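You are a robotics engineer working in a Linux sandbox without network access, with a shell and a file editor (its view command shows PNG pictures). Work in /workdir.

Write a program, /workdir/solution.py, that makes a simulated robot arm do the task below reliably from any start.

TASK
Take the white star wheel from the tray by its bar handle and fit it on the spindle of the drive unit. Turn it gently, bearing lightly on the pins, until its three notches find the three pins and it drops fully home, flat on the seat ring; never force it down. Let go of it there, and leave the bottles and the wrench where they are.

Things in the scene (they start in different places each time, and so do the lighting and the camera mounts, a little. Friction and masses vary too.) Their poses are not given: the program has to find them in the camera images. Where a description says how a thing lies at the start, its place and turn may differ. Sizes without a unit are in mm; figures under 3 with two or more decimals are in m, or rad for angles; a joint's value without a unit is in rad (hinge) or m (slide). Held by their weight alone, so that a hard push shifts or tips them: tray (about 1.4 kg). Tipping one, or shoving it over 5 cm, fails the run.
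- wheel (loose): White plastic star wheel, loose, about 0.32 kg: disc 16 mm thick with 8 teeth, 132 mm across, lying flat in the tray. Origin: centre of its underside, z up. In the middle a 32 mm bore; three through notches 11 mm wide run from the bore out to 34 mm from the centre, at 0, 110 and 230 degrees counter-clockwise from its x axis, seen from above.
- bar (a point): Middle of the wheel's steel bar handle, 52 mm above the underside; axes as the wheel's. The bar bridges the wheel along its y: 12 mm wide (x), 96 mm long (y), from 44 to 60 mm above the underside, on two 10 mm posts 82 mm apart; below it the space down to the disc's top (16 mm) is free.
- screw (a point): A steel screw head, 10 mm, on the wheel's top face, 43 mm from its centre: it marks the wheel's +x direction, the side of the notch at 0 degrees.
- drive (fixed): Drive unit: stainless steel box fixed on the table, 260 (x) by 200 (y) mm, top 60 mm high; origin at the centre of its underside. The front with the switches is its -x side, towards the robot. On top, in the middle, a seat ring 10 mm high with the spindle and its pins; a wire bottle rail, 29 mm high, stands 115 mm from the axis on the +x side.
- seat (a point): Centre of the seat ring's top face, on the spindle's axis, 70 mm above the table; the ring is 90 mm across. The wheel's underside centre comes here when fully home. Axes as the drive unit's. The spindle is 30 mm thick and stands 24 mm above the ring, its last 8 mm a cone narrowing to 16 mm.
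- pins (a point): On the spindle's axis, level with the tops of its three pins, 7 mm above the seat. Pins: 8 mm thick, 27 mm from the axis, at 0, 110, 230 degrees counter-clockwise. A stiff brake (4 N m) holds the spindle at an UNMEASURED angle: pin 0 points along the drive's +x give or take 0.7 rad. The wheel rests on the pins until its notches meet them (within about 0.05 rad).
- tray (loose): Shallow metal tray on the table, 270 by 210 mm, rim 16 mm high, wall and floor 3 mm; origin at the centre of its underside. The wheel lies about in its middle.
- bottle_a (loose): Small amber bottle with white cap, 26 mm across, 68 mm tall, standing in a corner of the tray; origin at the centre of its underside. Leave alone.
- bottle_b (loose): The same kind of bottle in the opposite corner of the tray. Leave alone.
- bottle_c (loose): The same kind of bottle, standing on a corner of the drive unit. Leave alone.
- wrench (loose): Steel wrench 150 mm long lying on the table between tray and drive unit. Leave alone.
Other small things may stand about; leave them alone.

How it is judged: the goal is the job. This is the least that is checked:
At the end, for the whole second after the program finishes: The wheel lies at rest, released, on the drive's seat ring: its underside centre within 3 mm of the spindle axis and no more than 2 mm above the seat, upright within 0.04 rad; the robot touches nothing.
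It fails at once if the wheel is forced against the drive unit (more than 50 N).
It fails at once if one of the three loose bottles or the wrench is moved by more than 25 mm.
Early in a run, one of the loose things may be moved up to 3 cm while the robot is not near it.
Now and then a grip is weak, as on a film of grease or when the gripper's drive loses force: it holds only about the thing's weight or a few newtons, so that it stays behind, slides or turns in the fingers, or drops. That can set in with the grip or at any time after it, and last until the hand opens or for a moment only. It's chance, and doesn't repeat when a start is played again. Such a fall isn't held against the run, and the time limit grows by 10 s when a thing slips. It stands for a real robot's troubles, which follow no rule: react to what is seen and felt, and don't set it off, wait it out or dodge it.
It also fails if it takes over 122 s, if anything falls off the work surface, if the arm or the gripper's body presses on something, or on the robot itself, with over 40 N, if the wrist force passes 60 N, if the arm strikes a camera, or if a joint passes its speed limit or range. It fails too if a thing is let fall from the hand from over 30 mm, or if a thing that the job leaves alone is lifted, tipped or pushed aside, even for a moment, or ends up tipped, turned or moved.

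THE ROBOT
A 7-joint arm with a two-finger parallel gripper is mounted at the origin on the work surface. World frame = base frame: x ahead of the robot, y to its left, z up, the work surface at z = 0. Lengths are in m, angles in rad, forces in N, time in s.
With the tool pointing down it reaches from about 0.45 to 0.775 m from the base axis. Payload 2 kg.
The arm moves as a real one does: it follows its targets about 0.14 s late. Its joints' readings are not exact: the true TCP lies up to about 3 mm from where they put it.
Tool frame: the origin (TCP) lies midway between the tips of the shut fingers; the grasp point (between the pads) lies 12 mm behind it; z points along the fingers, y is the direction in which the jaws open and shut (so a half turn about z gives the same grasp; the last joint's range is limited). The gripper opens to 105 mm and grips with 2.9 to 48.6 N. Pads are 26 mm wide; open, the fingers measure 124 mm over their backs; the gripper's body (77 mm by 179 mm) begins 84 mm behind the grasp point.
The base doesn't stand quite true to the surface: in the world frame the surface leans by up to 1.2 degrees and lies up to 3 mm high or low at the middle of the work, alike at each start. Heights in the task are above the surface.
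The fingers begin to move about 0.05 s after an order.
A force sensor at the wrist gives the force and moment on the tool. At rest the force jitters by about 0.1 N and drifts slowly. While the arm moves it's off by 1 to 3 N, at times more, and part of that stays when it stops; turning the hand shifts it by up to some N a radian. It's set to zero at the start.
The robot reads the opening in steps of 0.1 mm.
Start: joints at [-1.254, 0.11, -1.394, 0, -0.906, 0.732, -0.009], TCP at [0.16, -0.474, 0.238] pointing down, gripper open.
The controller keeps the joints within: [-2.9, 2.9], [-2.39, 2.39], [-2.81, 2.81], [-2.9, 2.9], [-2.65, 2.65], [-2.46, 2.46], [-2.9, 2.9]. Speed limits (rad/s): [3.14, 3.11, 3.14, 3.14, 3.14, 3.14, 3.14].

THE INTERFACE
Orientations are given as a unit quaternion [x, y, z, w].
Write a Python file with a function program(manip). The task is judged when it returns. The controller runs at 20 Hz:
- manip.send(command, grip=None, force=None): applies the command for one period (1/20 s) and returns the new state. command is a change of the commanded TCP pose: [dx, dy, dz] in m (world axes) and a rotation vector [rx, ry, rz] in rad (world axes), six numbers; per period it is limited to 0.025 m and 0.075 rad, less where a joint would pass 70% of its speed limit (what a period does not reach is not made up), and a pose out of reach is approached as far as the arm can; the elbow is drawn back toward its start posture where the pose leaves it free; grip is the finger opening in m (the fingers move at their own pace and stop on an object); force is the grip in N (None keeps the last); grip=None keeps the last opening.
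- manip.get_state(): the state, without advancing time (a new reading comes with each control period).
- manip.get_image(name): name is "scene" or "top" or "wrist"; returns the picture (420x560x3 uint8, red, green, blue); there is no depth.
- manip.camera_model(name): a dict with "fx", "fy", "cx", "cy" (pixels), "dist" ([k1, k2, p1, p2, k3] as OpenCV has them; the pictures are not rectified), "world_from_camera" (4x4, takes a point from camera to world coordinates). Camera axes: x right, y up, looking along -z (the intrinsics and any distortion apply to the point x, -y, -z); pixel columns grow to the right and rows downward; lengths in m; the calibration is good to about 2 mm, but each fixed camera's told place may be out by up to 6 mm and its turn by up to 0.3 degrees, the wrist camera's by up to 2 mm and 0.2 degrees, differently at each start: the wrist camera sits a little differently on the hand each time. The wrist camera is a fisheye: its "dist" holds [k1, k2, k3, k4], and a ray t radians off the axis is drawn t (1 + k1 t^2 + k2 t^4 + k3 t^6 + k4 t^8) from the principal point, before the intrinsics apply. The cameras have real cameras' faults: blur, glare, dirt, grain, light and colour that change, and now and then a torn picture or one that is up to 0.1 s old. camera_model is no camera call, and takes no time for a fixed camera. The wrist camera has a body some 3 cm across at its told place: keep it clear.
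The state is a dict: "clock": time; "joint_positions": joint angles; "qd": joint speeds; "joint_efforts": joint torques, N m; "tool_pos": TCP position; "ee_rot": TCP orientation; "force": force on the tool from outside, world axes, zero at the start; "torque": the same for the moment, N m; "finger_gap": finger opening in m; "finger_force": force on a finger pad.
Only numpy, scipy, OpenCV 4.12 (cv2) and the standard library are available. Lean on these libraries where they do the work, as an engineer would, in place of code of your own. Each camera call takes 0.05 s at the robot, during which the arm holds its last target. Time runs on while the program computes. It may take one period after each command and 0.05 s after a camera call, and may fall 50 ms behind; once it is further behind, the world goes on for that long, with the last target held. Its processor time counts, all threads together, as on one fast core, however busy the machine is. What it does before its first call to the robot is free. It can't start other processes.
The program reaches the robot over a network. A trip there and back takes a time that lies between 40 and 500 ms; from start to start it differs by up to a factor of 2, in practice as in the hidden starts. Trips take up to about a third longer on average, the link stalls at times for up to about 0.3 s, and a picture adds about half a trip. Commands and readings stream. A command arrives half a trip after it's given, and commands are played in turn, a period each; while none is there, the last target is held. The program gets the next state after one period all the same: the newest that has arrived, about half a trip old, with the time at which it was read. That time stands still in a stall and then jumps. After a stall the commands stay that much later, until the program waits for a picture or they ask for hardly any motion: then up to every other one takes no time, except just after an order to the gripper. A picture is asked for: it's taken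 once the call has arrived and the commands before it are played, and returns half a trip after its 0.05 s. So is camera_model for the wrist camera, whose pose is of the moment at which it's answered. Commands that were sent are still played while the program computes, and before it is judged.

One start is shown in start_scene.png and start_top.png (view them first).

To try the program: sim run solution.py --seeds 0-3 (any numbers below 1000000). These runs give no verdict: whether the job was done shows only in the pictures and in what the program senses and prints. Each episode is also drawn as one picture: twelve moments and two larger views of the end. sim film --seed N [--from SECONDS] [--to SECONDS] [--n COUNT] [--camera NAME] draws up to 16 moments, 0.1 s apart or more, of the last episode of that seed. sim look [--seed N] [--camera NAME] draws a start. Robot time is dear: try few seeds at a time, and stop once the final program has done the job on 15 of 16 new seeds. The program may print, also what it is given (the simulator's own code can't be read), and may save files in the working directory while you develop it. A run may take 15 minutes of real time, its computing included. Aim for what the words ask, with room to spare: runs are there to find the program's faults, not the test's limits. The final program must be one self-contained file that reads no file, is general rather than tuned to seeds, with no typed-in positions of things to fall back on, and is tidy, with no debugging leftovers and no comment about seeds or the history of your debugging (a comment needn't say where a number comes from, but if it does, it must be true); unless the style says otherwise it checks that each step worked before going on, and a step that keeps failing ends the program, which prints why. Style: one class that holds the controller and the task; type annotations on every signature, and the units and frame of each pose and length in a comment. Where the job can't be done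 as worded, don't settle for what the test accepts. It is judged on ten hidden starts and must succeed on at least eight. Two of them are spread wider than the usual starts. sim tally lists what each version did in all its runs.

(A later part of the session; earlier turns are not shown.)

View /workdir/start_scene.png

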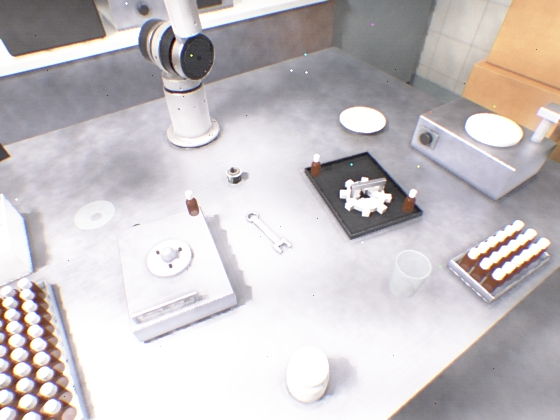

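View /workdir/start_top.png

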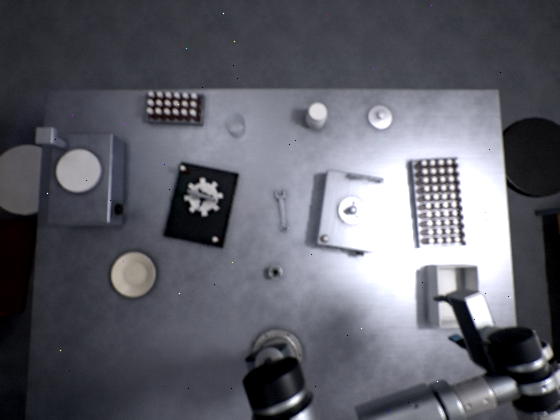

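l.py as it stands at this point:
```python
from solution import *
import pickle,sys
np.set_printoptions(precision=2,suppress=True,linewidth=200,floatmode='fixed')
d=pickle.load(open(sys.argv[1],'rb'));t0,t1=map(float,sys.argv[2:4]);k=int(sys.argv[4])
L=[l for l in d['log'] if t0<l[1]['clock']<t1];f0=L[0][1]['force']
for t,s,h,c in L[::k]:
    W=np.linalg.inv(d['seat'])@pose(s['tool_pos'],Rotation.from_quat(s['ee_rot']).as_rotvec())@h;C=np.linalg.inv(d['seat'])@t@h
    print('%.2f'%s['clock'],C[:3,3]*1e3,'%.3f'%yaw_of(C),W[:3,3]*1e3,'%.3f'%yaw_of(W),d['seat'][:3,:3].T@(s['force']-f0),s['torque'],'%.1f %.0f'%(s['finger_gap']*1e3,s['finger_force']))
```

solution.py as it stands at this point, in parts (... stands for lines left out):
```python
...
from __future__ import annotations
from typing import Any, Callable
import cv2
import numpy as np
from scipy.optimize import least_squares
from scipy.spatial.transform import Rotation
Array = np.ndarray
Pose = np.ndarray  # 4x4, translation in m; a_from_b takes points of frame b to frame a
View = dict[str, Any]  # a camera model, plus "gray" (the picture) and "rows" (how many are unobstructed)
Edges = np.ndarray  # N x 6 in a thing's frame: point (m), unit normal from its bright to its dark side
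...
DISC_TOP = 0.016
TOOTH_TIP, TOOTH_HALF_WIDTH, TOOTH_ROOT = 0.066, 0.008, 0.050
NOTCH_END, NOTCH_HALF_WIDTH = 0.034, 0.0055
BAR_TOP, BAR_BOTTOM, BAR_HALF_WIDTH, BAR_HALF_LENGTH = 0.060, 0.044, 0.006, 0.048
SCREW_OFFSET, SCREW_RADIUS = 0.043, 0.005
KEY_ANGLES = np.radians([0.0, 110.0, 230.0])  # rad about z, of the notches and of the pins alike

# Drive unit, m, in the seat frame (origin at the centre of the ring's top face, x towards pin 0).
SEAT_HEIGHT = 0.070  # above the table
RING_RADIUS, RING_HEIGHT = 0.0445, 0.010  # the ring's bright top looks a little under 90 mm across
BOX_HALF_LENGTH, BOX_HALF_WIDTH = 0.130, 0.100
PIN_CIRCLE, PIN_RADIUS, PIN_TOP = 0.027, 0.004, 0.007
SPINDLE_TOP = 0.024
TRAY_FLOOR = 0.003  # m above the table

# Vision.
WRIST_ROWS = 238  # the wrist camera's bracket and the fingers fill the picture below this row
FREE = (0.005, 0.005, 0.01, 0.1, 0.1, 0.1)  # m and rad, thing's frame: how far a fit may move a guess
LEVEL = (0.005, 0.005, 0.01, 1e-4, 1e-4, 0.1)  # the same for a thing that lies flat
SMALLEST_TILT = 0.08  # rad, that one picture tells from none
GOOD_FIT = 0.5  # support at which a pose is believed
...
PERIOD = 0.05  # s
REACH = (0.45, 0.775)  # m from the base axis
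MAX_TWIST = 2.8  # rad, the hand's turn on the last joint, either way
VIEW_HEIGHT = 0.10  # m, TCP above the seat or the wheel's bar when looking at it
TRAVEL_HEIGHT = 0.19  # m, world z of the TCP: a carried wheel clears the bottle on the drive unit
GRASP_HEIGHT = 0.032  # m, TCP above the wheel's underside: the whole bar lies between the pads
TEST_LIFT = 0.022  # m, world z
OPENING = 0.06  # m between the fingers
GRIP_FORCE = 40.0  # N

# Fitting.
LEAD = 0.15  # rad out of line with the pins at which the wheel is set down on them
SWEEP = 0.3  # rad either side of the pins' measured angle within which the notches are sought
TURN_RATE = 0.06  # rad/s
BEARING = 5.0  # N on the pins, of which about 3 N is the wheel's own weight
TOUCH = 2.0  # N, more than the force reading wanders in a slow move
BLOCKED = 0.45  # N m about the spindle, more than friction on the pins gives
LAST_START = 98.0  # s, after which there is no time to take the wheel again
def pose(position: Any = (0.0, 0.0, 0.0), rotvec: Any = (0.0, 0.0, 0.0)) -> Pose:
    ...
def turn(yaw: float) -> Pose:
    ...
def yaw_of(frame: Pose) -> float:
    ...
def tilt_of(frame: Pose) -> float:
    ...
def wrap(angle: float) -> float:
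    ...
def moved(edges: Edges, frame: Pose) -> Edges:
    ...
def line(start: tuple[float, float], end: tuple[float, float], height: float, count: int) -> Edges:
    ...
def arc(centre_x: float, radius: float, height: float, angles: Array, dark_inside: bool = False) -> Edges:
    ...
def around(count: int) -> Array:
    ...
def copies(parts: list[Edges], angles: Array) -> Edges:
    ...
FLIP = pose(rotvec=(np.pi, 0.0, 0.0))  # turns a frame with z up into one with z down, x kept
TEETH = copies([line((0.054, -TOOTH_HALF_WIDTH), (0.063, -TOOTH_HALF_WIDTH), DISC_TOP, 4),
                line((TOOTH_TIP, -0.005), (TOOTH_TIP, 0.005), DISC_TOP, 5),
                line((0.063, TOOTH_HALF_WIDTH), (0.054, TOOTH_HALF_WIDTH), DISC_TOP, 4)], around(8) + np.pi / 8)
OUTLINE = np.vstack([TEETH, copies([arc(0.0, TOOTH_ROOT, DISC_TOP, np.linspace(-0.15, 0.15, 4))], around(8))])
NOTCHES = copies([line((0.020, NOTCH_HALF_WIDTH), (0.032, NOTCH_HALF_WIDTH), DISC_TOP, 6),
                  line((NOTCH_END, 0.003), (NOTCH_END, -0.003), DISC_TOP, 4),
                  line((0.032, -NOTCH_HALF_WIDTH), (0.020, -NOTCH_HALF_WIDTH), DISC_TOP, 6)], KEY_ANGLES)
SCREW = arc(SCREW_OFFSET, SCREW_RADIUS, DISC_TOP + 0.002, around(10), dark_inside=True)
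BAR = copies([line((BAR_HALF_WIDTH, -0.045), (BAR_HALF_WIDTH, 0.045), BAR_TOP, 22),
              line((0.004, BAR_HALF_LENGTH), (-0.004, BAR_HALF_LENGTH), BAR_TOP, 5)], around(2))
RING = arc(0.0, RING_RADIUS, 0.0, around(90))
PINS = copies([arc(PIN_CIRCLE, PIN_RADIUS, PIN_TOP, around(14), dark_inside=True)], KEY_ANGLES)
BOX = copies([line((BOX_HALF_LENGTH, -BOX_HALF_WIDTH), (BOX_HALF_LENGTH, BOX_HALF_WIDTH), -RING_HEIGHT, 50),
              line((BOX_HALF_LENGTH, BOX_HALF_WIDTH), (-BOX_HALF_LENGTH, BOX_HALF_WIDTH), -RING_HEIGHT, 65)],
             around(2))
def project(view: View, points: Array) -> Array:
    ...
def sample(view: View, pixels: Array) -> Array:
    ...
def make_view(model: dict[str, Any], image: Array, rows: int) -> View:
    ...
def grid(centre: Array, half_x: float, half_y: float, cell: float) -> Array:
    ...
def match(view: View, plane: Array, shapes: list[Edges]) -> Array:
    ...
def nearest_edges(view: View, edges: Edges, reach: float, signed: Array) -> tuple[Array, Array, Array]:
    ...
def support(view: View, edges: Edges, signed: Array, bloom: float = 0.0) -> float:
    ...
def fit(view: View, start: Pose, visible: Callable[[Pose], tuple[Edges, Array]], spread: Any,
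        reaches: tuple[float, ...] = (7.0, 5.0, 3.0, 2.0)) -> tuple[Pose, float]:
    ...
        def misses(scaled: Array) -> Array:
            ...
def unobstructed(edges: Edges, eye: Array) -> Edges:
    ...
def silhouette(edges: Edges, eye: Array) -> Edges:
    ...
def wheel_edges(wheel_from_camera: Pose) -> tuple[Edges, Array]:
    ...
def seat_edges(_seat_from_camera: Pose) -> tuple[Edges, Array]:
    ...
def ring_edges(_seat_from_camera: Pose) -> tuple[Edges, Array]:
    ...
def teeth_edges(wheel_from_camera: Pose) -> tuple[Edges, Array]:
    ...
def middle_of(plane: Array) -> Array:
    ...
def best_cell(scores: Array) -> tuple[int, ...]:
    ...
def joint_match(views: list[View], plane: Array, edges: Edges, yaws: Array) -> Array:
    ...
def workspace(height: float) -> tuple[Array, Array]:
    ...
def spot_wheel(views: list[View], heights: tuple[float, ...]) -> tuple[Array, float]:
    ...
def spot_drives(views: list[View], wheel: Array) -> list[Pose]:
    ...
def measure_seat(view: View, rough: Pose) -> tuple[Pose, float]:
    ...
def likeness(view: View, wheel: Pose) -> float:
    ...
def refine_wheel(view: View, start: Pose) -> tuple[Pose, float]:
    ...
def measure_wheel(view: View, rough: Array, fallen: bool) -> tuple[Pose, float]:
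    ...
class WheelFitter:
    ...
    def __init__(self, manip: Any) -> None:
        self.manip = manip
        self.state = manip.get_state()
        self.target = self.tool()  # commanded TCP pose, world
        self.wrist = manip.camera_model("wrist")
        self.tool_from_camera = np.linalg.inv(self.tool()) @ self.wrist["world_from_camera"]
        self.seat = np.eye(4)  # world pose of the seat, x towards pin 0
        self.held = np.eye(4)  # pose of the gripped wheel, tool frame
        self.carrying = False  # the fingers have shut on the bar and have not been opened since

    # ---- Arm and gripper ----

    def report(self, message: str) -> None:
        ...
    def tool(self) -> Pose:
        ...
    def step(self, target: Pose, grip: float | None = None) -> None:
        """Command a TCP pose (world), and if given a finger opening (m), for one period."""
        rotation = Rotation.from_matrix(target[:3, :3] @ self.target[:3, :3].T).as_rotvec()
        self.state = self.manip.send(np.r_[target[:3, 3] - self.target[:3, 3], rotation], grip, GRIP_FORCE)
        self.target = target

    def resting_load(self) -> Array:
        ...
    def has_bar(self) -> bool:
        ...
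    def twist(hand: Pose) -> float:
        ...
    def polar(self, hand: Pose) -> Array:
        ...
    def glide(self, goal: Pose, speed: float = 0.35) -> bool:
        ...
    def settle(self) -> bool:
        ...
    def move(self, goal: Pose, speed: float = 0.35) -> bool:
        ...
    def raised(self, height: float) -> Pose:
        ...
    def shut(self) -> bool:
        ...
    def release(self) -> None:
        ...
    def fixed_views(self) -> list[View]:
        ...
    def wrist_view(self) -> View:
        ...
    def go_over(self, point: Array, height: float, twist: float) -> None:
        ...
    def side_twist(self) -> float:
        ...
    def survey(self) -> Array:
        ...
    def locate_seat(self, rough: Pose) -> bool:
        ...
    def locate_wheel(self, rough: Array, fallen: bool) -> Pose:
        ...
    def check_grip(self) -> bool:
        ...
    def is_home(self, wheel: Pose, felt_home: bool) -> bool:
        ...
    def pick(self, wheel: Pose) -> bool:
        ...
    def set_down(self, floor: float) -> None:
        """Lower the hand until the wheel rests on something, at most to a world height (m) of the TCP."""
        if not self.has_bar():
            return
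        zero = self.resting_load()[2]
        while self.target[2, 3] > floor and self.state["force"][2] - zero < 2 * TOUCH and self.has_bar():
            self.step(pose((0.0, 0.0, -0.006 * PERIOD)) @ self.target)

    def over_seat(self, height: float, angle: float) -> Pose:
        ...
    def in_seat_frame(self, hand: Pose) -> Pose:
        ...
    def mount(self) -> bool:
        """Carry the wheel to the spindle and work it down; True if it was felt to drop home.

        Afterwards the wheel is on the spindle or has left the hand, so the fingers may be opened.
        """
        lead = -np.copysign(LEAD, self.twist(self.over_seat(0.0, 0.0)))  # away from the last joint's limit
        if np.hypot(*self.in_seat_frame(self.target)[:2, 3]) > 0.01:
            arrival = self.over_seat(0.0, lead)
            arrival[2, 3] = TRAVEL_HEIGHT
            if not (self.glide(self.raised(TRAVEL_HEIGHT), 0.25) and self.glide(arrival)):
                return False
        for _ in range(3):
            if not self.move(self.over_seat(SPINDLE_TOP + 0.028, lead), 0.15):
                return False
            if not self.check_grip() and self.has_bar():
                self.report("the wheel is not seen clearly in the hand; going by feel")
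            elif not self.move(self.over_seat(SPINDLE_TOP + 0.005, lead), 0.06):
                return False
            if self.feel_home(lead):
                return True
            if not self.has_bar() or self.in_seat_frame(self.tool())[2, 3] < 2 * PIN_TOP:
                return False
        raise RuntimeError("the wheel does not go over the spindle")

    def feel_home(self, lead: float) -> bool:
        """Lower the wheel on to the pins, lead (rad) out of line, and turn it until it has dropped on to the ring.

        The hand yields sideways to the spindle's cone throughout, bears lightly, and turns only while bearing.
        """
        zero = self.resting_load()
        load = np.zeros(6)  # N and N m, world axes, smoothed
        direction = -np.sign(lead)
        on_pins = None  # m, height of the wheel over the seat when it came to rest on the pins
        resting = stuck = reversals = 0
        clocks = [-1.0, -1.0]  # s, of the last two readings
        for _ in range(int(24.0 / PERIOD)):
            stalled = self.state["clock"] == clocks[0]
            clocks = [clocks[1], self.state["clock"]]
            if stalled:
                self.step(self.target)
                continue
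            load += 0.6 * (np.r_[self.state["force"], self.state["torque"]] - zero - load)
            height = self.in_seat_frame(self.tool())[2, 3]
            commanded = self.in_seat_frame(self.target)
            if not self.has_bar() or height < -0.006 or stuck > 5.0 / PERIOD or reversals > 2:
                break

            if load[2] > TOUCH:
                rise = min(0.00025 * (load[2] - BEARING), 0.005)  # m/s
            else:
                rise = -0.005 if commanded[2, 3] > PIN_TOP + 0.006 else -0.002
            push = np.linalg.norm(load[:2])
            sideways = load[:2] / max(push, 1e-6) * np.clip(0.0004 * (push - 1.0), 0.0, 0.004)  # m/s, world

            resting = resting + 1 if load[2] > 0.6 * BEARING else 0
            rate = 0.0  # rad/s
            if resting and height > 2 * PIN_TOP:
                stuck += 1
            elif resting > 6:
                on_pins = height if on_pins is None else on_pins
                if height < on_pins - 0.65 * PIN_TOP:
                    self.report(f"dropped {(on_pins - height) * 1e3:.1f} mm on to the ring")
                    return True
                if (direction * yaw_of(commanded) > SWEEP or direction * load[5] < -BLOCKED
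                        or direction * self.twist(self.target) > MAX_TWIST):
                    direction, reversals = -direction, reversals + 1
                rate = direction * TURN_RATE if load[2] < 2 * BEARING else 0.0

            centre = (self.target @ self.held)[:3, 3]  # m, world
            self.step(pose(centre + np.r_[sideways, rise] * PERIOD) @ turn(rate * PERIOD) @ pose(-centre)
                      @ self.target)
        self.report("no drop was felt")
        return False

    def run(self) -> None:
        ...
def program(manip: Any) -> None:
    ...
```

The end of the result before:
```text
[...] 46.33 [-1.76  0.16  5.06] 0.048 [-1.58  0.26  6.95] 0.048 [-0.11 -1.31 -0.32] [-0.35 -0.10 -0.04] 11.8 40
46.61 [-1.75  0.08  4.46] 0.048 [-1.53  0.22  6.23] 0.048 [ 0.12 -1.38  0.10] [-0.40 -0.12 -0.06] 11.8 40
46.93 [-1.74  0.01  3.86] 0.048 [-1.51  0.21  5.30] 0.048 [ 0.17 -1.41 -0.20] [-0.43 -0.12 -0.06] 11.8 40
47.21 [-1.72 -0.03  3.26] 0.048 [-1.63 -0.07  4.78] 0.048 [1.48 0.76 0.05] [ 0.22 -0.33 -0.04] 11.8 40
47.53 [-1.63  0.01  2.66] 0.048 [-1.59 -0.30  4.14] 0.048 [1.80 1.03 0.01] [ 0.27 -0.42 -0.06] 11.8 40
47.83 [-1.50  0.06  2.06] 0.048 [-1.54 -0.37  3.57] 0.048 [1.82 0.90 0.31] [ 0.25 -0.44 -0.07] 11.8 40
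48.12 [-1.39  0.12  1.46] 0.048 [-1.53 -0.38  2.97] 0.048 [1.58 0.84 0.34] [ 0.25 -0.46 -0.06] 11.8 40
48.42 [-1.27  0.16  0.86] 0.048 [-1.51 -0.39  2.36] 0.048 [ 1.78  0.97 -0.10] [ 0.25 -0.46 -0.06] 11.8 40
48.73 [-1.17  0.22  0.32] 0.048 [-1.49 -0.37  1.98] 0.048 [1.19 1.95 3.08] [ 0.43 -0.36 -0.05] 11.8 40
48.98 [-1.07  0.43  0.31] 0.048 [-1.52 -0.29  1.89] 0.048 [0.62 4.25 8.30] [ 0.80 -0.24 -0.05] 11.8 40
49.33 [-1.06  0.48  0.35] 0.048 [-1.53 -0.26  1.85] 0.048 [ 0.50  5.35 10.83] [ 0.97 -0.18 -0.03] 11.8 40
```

```bash
cd /workdir; python3 - <<'E'
s=open('task.py').read()
a=s.index("    def feel_home(");b=s.index("    def run(")
s=s[:a]+'''    def nudge(self, velocity: Any, turn_rate: float = 0.0) -> Array:
        """Move the held wheel for one period: velocity (m/s, world), turn_rate (rad/s) about its own centre.

        Nothing moves while the link stalls. Returns the load on the wheel: force (N) and moment (N m), world.
        """
        duration = PERIOD if self.stale < 2 else 0.0
        centre = (self.target @ self.held)[:3, 3]  # m, world
        self.step(pose(centre + np.multiply(velocity, duration)) @ turn(turn_rate * duration) @ pose(-centre)
                  @ self.target)
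        return np.r_[self.state["force"], self.state["torque"]] - self.zero

    def wheel_height(self) -> float:
        """Measured height (m) of the held wheel over the seat."""
        return float(self.in_seat_frame(self.tool())[2, 3])

    def lower(self) -> bool:
        """Lower the wheel over the spindle, yielding sideways to it, until it bears on the pins or the ring."""
        load = np.zeros(6)  # N and N m, world, smoothed
        for _ in range(int(16.0 / PERIOD)):
            if not self.has_bar() or self.wheel_height() < -0.006:
                return False
            side_force = np.linalg.norm(load[:2])  # N
            sideways = load[:2] / max(side_force, 1e-6) * np.clip(0.0005 * (side_force - 3.0), 0.0, 0.003)  # m/s
            if self.wheel_height() < CONE_BASE and load[2] > TOUCH + 0.5 * side_force:
                # The commands under way would press harder: take them back, leaving only a light preload.
                self.step(pose((0.0, 0.0, self.tool()[2, 3] - PRELOAD - self.target[2, 3])) @ self.target)
                self.resting_load()
                load = self.resting_load() - self.zero
                if load[2] > TOUCH:
                    return True
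            fast = self.in_seat_frame(self.target)[2, 3] > 2 * PIN_TOP and load[2] < TOUCH
            speed = 0.005 if fast else 0.0015 if load[2] < CONE_FORCE else 0.0  # m/s
            load += 0.6 * (self.nudge([*sideways, -speed]) - load)
        return False

    def turn_to_notches(self, direction: float) -> bool:
        """Turn the wheel on the pins, one way (+1 or -1 about z), until they stop bearing it; False if they don't."""
        load = np.array([0.0, 0.0, 2 * TOUCH, 0.0, 0.0, 0.0])  # N and N m, world, smoothed
        stop = None  # rad, seat frame, counted in the direction of the turn
        for _ in range(int(3 * SWEEP / TURN_RATE / PERIOD)):
            angle = direction * yaw_of(self.in_seat_frame(self.target))
            if stop is None and load[2] < TOUCH:
                # The load goes as the pins reach the notches' edges: go on a little, towards their middles.
                stop = np.clip(0.0, angle, angle + 0.05)
            if stop is not None and angle >= stop:
                return True
            if (not self.has_bar() or angle > SWEEP or direction * load[5] < -BLOCKED
                    or direction * self.twist(self.target) > MAX_TWIST):
                break
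            load += 0.5 * (self.nudge(np.zeros(3), direction * TURN_RATE) - load)
        return stop is not None

    def feel_home(self, lead: float) -> bool:
        """Set the wheel on the pins, lead (rad) out of line, and turn it; True once it has dropped on to the ring."""
        self.zero = self.resting_load()
        if not self.lower():
            return False
        on_pins = self.wheel_height()
        direction, reversals = -np.sign(lead), 0
        deadline = self.state["clock"] + 25.0  # s
        while reversals < 2 and self.state["clock"] < deadline:
            if not self.turn_to_notches(direction):
                direction, reversals = -direction, reversals + 1
            elif not self.lower():
                break
            elif self.wheel_height() < on_pins - 0.65 * PIN_TOP:
                self.report(f"dropped {(on_pins - self.wheel_height()) * 1e3:.1f} mm on to the ring")
                return True
        self.report("no drop was felt")
        return False

'''+s[b:]
s=s.replace("self.in_seat_frame(self.tool())[2, 3] < 2 * PIN_TOP:\n                return False\n        raise","self.wheel_height() < CONE_BASE:\n                return False\n        raise")
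s=s.replace('''opened since
''','''opened since
        self.zero = np.zeros(6)  # force (N) and moment (N m) read with the wheel hanging free, world axes
        self.stale = 0  # periods since the last new reading
''')
s=s.replace('''        self.state = self.manip.send(np.r_[target[:3, 3] - self.target[:3, 3], rotation], grip, GRIP_FORCE)
        self.target = target
''','''        state = self.manip.send(np.r_[target[:3, 3] - self.target[:3, 3], rotation], grip, GRIP_FORCE)
        self.stale = self.stale + 1 if state["clock"] == self.state["clock"] else 0
        self.state, self.target = state, target
''')
s=s.replace('''        zero = self.resting_load()[2]
        while self.target[2, 3] > floor and self.state["force"][2] - zero < 2 * TOUCH and self.has_bar():
            self.step(pose((0.0, 0.0, -0.006 * PERIOD)) @ self.target)
''','''        self.zero = self.resting_load()
        while self.target[2, 3] > floor and self.has_bar():
            if self.nudge((0.0, 0.0, -0.006))[2] > 2 * TOUCH:
                return
''')
open('task.py','w').write(s)
s=open('vis.py').read()
a=s.index("BEARING = ");b=s.index("BLOCKED = ")
s=s[:a]+'''TOUCH = 1.5  # N, more than the force reading wanders in a slow move
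PRELOAD = 0.001  # m by which the hand is aimed below where it bears; the arm yields about 6 N per mm
CONE_FORCE = 10.0  # N, above which the hand stops sinking while the spindle's cone guides the wheel
'''+s[b:]
s=s.replace("SPINDLE_TOP = 0.024","SPINDLE_TOP, CONE_BASE = 0.024, 0.016")
s=s.replace("GRIP_FORCE = 40.0","GRIP_FORCE = 45.0")
open('vis.py','w').write(s)
E
cat vis.py task.py > solution.py; cat solution.py dev.py > run_dev.py; sim run run_dev.py --seeds 6-9
```

```text
seed 6: ran (46.09 s, 1.04 s of it while the program computed)
  peaks (forces smoothed over 0.04 s; joint_speed as a share of its limit): {'wrist_N': 8.15, 'joint_speed': 0.42}
  printed:
      5.1 s   seat [ 0.5349 -0.2376  0.0687] -0.558 (drive -0.09) q=0.95
      9.9 s   seat [ 0.5319 -0.2374  0.0686] -0.558 (drive -0.09) q=0.94
      9.9 s  seat at [ 0.5334 -0.2375  0.0687] m, pin 0 at -0.558 rad
     13.3 s   wheel [0.5694 0.2957 0.0039] 0.591 tilt 0.00 q=0.87 like=1.62 opp=0.32 False
     18.5 s  grip True [0.     1.0539 0.0392] 0.00 F=45.0
     23.5 s  grip True [ 0.     -0.9619 -3.4463] 0.00 F=45.0
     41.5 s  dropped 6.6 mm on to the ring
     41.5 s  feel 17.1s peakFz 10.9 lat 4.6 Mz 0.10 end [ 0.2253 -0.2403  0.8054] 0.003 twist 1.43
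     44.6 s   wheel [ 0.5332 -0.2381  0.0694] -0.555 tilt 0.00 q=0.84 like=1.58 opp=0.27 False
     44.6 s  wheel 0.7 mm off the axis, 0.7 mm above the seat, 0.003 rad off the pins
     44.6 s  the wheel is home
    /workdir/data/r_0.5334_-0.2375.pkl
seed 7: ran (47.69 s, 1.01 s of it while the program computed)
  peaks (forces smoothed over 0.04 s; joint_speed as a share of its limit): {'wrist_N': 8.14, 'joint_speed': 0.43}
  printed:
      7.3 s   seat [0.5032 0.2579 0.0665] -0.199 (drive -0.18) q=0.94
     12.2 s   seat [0.4999 0.2535 0.0666] -0.198 (drive -0.18) q=0.93
     12.2 s  seat at [0.5016 0.2557 0.0666] m, pin 0 at -0.198 rad
     15.2 s   wheel [ 0.4793 -0.1727  0.0016] -1.152 tilt 0.00 q=0.90 like=1.76 opp=0.80 False
     21.2 s  grip True [-0.     -0.3048 -2.6141] 0.00 F=45.0
     25.6 s  grip True [-0.     -0.5329 -0.8356] 0.00 F=45.0
     42.4 s  dropped 6.5 mm on to the ring
     42.4 s  feel 15.8s peakFz 11.3 lat 4.8 Mz 0.09 end [ 0.0481 -0.0322  2.8297] 0.004 twist 0.90
     46.2 s   wheel [0.5023 0.2552 0.0675] -0.194 tilt 0.00 q=0.84 like=1.55 opp=0.70 False
     46.2 s  wheel 0.9 mm off the axis, 0.9 mm above the seat, 0.005 rad off the pins
     46.2 s  the wheel is home
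    /workdir/data/r_0.5016_0.2557.pkl
seed 8: ran (50.45 s, 1.08 s of it while the program computed)
  peaks (forces smoothed over 0.04 s; joint_speed as a share of its limit): {'wrist_N': 12.12, 'joint_speed': 0.43}
  printed:
      6.0 s   seat [ 0.5065 -0.1718  0.0673] 0.150 (drive 0.18) q=0.92
     11.0 s   seat [ 0.5017 -0.173   0.0668] 0.147 (drive 0.18) q=0.94
     11.0 s  seat at [ 0.5041 -0.1724  0.0671] m, pin 0 at 0.149 rad
     13.8 s   wheel [0.5968 0.1392 0.0034] -0.148 tilt 0.00 q=0.85 like=1.61 opp=0.88 False
     23.4 s  grip True [-0.      0.683  -2.4848] 0.00 F=45.0
     27.5 s  grip True [-0.      0.4284 -0.8835] 0.00 F=45.0
     45.0 s  dropped 6.9 mm on to the ring
     45.0 s  feel 16.4s peakFz 10.4 lat 5.2 Mz 0.06 end [-0.4211 -0.4009  1.9491] -0.004 twist -1.09
     48.9 s   wheel [ 0.504  -0.1732  0.069 ] 0.143 tilt 0.00 q=0.86 like=1.60 opp=0.37 False
     48.9 s  wheel 0.8 mm off the axis, 1.9 mm above the seat, 0.006 rad off the pins
     48.9 s  the wheel is home
    /workdir/data/r_0.5041_-0.1724.pkl
seed 9: ran (51.25 s, 1.12 s of it while the program computed)
  peaks (forces smoothed over 0.04 s; joint_speed as a share of its limit): {'wrist_N': 6.01, 'joint_speed': 0.42}
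  printed:
      8.1 s   seat [0.5605 0.2605 0.0677] 0.093 (drive 0.18) q=0.88
     13.2 s   seat [0.5593 0.259  0.068 ] 0.092 (drive 0.18) q=0.91
     13.2 s  seat at [0.5599 0.2598 0.0679] m, pin 0 at 0.092 rad
     16.9 s   wheel [ 0.5523 -0.3114  0.0042] 1.312 tilt 0.00 q=0.86 like=1.65 opp=0.75 False
     23.8 s  grip True [ 0.      1.0742 -3.5188] 0.00 F=45.0
     29.1 s  grip True [-0.     -0.0001 -1.23  ] 0.00 F=45.0
     46.3 s  dropped 6.5 mm on to the ring
     46.3 s  feel 16.2s peakFz 9.7 lat 3.9 Mz 0.05 end [-0.1023 -0.4642  2.2573] -0.003 twist -1.91
     49.7 s   wheel [0.5599 0.2593 0.0691] 0.086 tilt 0.00 q=0.77 like=1.51 opp=0.78 False
     49.7 s  wheel 0.5 mm off the axis, 1.2 mm above the seat, 0.006 rad off the pins
     49.7 s  the wheel is home
    /workdir/data/r_0.5599_0.2598.pkl
seed 6 drawn, picture: /workdir/pics/film_26_6.png
seed 7 drawn, picture: /workdir/pics/film_26_7.png
seed 8 drawn, picture: /workdir/pics/film_26_8.png
seed 9 drawn, picture: /workdir/pics/film_26_9.png
4 run
```

```bash
cd /workdir; python3 l.py data/r_0.5041_-0.1724.pkl 28.6 46 5 | tail -48; python3 l.py data/r_0.5041_-0.1724.pkl 18.5 24 5 | cut -d']' -f2-
```

View /workdir/pics/film_26_9.png

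```text
34.11 [-0.00  0.00 10.53] 0.150 [-0.19 -0.71 11.82] 0.149 [-0.25 -0.47  0.16] [-0.00 -0.03 -0.00] 11.8 45
34.38 [-0.00  0.00 10.15] 0.150 [-0.19 -0.72 11.43] 0.149 [-0.40 -0.11  0.25] [ 0.00 -0.01  0.00] 11.8 45
34.62 [-0.00  0.00  9.78] 0.150 [-0.19 -0.72 11.06] 0.149 [-0.59  0.12  0.16] [-0.01 -0.01  0.00] 11.8 45
34.86 [-0.00  0.00  9.40] 0.150 [-0.18 -0.72 10.68] 0.149 [-0.38  0.28  0.11] [-0.01 -0.02 -0.01] 11.8 45
35.12 [-0.00  0.00  9.03] 0.150 [-0.19 -0.71 10.27] 0.149 [-0.15 -0.07  0.10] [ 0.01 -0.02 -0.00] 11.8 45
35.37 [-0.00  0.00  8.65] 0.150 [-0.18 -0.72  9.93] 0.149 [-0.18  0.07  0.33] [-0.01 -0.02 -0.00] 11.8 45
35.62 [-0.00  0.00  8.28] 0.150 [-0.01 -0.35  9.54] 0.150 [-0.31 -0.20  0.08] [-0.00 -0.02 -0.01] 11.8 45
35.86 [-0.00  0.00  7.90] 0.150 [ 0.07 -0.18  9.20] 0.150 [-0.32  0.02  0.23] [ 0.00 -0.01  0.01] 11.8 45
36.12 [-0.00  0.00  7.53] 0.150 [ 0.08 -0.19  8.96] 0.150 [-0.88  0.08  1.73] [0.00 0.08 0.00] 11.8 45
36.38 [-0.00  0.00  7.94] 0.150 [ 0.11 -0.20  8.91] 0.150 [-1.27  0.80  4.69] [ 0.08  0.22 -0.01] 11.8 45
36.62 [-0.00  0.00  7.94] 0.150 [ 0.17 -0.22  8.81] 0.150 [-1.96  1.44 10.10] [ 0.22  0.38 -0.00] 11.8 45
36.83 [-0.00  0.00  7.94] 0.150 [ 0.17 -0.22  8.81] 0.150 [-1.99  1.61  9.88] [ 0.21  0.39 -0.01] 11.8 45
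37.12 [-0.00  0.00  7.94] 0.135 [ 0.17 -0.22  8.81] 0.150 [-2.12  1.52 10.30] [ 0.21  0.38 -0.00] 11.8 45
37.35 [-0.00  0.00  7.94] 0.120 [ 0.18 -0.22  8.81] 0.148 [-2.03  1.51 10.06] [0.19 0.35 0.04] 11.8 45
37.63 [-0.00  0.00  7.94] 0.105 [ 0.25 -0.30  8.79] 0.132 [-2.66 -0.14  7.40] [-0.14  0.41  0.05] 11.8 45
37.88 [-0.00  0.00  7.94] 0.090 [ 0.27 -0.32  8.78] 0.118 [-2.37 -0.60  6.69] [-0.25  0.36  0.04] 11.8 45
38.11 [-0.00  0.00  7.94] 0.075 [ 0.28 -0.30  8.70] 0.104 [-1.83 -0.12  8.67] [-0.21  0.30  0.04] 11.8 45
38.36 [-0.00  0.00  7.94] 0.060 [ 0.32 -0.31  8.61] 0.089 [-1.13 -0.46  7.02] [-0.30  0.17  0.04] 11.8 45
38.58 [-0.00  0.00  7.94] 0.045 [ 0.40 -0.36  8.50] 0.076 [-0.93 -1.06  5.13] [-0.40  0.20  0.02] 11.8 45
38.86 [-0.00  0.00  7.94] 0.030 [ 0.39 -0.34  8.48] 0.059 [-0.83 -0.68  4.16] [-0.30  0.20  0.02] 11.8 45
39.13 [-0.00  0.00  7.94] 0.015 [ 0.36 -0.29  8.23] 0.043 [-0.71 -0.42  3.86] [-0.27  0.08  0.00] 11.8 45
39.37 [-0.00  0.00  7.94] 0.000 [ 0.05 -0.09  7.81] 0.028 [-0.48  0.27  0.35] [-0.00  0.00 -0.00] 11.8 45
39.63 [-0.00  0.00  7.64] -0.003 [ 0.08 -0.09  7.81] 0.013 [-0.78 -0.14  0.12] [ 0.01 -0.01 -0.01] 11.8 45
39.80 [-0.00  0.00  7.27] -0.003 [ 0.09 -0.09  7.81] 0.003 [-0.88  0.17  0.16] [-0.00 -0.02 -0.01] 11.8 45
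40.11 [-0.00  0.00  6.97] -0.003 [ 0.09 -0.09  7.81] -0.003 [-0.49  0.35  0.16] [ 0.00 -0.01 -0.00] 11.8 45
40.35 [-0.00  0.00  6.59] -0.003 [ 0.09 -0.09  7.81] -0.003 [-0.62  0.26  0.12] [ 0.01 -0.01 -0.01] 11.8 45
40.62 [-0.00  0.00  6.22] -0.003 [ 0.09 -0.09  7.81] -0.003 [-0.55 -0.04  0.16] [-0.01 -0.01  0.01] 11.8 45
40.88 [-0.00  0.00  5.84] -0.003 [ 0.09 -0.09  7.81] -0.003 [-0.52  0.19 -0.00] [-0.00 -0.01 -0.01] 11.8 45
41.11 [-0.00  0.00  5.47] -0.003 [-0.21  0.07  7.11] -0.003 [-0.77  0.03 -0.09] [ 0.01 -0.01  0.01] 11.8 45
41.34 [-0.00  0.00  5.09] -0.003 [-0.16  0.05  6.95] -0.003 [-0.55  0.07 -0.08] [-0.01 -0.03 -0.00] 11.8 45
41.62 [-0.00  0.00  4.72] -0.003 [-0.52  0.24  5.82] -0.003 [-0.58  0.35  0.03] [-0.00 -0.02 -0.00] 11.8 45
41.88 [-0.00  0.00  4.34] -0.003 [-0.13  0.01  5.60] -0.003 [-0.72  0.26  0.15] [ 0.05 -0.02 -0.01] 11.8 45
42.12 [-0.00  0.00  3.97] -0.003 [-0.28 -0.52  5.17] -0.004 [-0.87  0.30  0.05] [-0.00  0.03 -0.00] 11.8 45
42.38 [-0.00  0.00  3.59] -0.003 [-0.20 -0.55  4.88] -0.004 [-0.72  0.06  0.21] [-0.01  0.00 -0.00] 11.8 45
42.61 [-0.00  0.00  3.22] -0.003 [-0.17 -0.57  4.50] -0.004 [-0.34 -0.13  0.14] [-0.01 -0.02 -0.02] 11.8 45
42.88 [-0.00  0.00  2.84] -0.003 [ 0.12 -0.72  4.12] -0.004 [-0.47 -0.00  0.24] [-0.02 -0.03 -0.01] 11.8 45
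43.11 [-0.00  0.00  2.47] -0.003 [-0.08 -0.62  3.79] -0.004 [-0.43 -0.20  0.23] [-0.00 -0.01 -0.01] 11.8 45
43.38 [-0.00  0.00  2.09] -0.003 [-0.14 -0.59  3.30] -0.004 [-0.44  0.01  0.10] [-0.01 -0.02 -0.01] 11.8 45
43.62 [-0.00  0.00  1.72] -0.003 [-0.01 -0.65  3.00] -0.004 [-0.39  0.33  0.15] [-0.01 -0.02 -0.01] 11.8 45
43.87 [-0.00  0.00  1.34] -0.003 [ 0.01 -0.66  2.62] -0.004 [-0.37  0.08  0.27] [-0.00 -0.01 -0.01] 11.8 45
44.10 [-0.00  0.00  0.97] -0.003 [-0.27 -0.52  2.25] -0.004 [-0.22  0.47  0.54] [ 0.00 -0.01 -0.00] 11.8 45
44.37 [-0.00  0.00  0.59] -0.003 [-0.33 -0.48  2.08] -0.004 [-1.63  1.62  3.17] [ 0.13  0.24 -0.01] 11.8 45
44.63 [-0.00  0.00  1.08] -0.003 [-0.41 -0.42  1.99] -0.004 [-2.16  2.22  5.91] [ 0.22  0.33 -0.01] 11.8 45
44.86 [-0.00  0.00  1.08] -0.003 [-0.43 -0.40  1.96] -0.004 [-2.96  3.03  8.44] [ 0.34  0.50 -0.02] 11.8 45
45.12 [-0.00  0.00  1.08] -0.003 [-0.47 -0.36  1.90] -0.004 [-4.92  4.68 14.56] [ 0.60  0.93 -0.02] 11.8 45
45.38 [-0.00  0.00  1.08] -0.003 [-0.47 -0.36  1.90] -0.004 [-5.22  4.60 14.47] [ 0.60  0.93 -0.01] 11.8 45
45.62 [-0.00  0.00  1.08] -0.003 [ 1.81 -1.62  1.30] -0.004 [-0.60  0.29  4.00] [ 0.00  0.00 -0.01] 44.8 0
45.87 [-0.00  0.00 22.52] -0.003 [ 1.81 -1.62  1.30] -0.004 [-0.71  0.20  3.94] [-0.00 -0.00 -0.01] 59.9 0
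 1.274 [139.15 295.24  61.07] 1.287 [0.00 0.00 0.00] [-0.01 -0.00 -0.02] 60.0 0
 1.274 [138.08 295.29  59.28] 1.274 [ 0.55  0.07 -0.47] [-0.00  0.00 -0.03] 60.0 0
 1.274 [137.99 294.26  58.79] 1.274 [ 0.34  0.18 -0.12] [ 0.00 -0.02 -0.02] 60.0 0
 1.275 [137.98 294.21  58.12] 1.274 [0.20 0.15 0.05] [ 0.01 -0.01 -0.02] 60.0 0
 1.276 [137.84 294.18  39.29] 1.274 [1.06 0.39 0.71] [ 0.00 -0.02 -0.02] 60.0 0
 1.277 [136.97 294.12   6.74] 1.275 [-0.06 -0.23  0.66] [-0.00 -0.00 -0.02] 60.0 0
 1.277 [137.01 294.13 -17.79] 1.277 [-0.38  0.62 -0.85] [ 0.00 -0.01 -0.01] 60.0 0
 1.277 [136.69 294.11 -28.85] 1.277 [ 0.05  0.48 -0.69] [-0.01 -0.01 -0.00] 60.0 0
 -0.294 [137.23 294.11 -60.87] -0.294 [ 0.10  0.29 -0.04] [-0.01 -0.00 -0.03] 60.0 0
 -0.294 [137.35 294.12 -60.86] -0.294 [ 0.26  0.27 -0.32] [ 0.00 -0.01 -0.01] 51.8 0
 -0.294 [137.45 294.13 -60.87] -0.294 [ 0.16  0.45 -0.73] [ 0.05 -0.14 -0.03] 11.8 45
 -0.294 [137.45 294.13 -60.87] -0.294 [ 0.37  0.36 -0.88] [ 0.01 -0.15 -0.03] 11.8 45
 -0.294 [137.46 294.13 -60.87] -0.294 [-0.66  0.28 -0.17] [-0.04  0.03 -0.02] 11.8 45
 -0.294 [137.32 294.11 -60.87] -0.294 [ 1.14  0.35 -0.08] [ 0.03 -0.33 -0.02] 11.8 45
 -0.294 [132.63 293.77 -53.36] -0.294 [ 0.64  1.13 -5.09] [-0.01  0.03 -0.02] 11.8 45
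 -0.294 [137.17 294.10 -39.79] -0.294 [ 0.49 -0.10 -4.07] [ 0.00 -0.04 -0.03] 11.8 45
 -0.294 [137.50 294.76 -41.13] -0.293 [ 0.45  0.28 -4.28] [ 0.00 -0.01 -0.00] 11.8 45
 -0.294 [137.42 294.76 -41.01] -0.293 [ 1.12  0.20 -5.05] [ 0.02 -0.11 -0.02] 11.8 45
```

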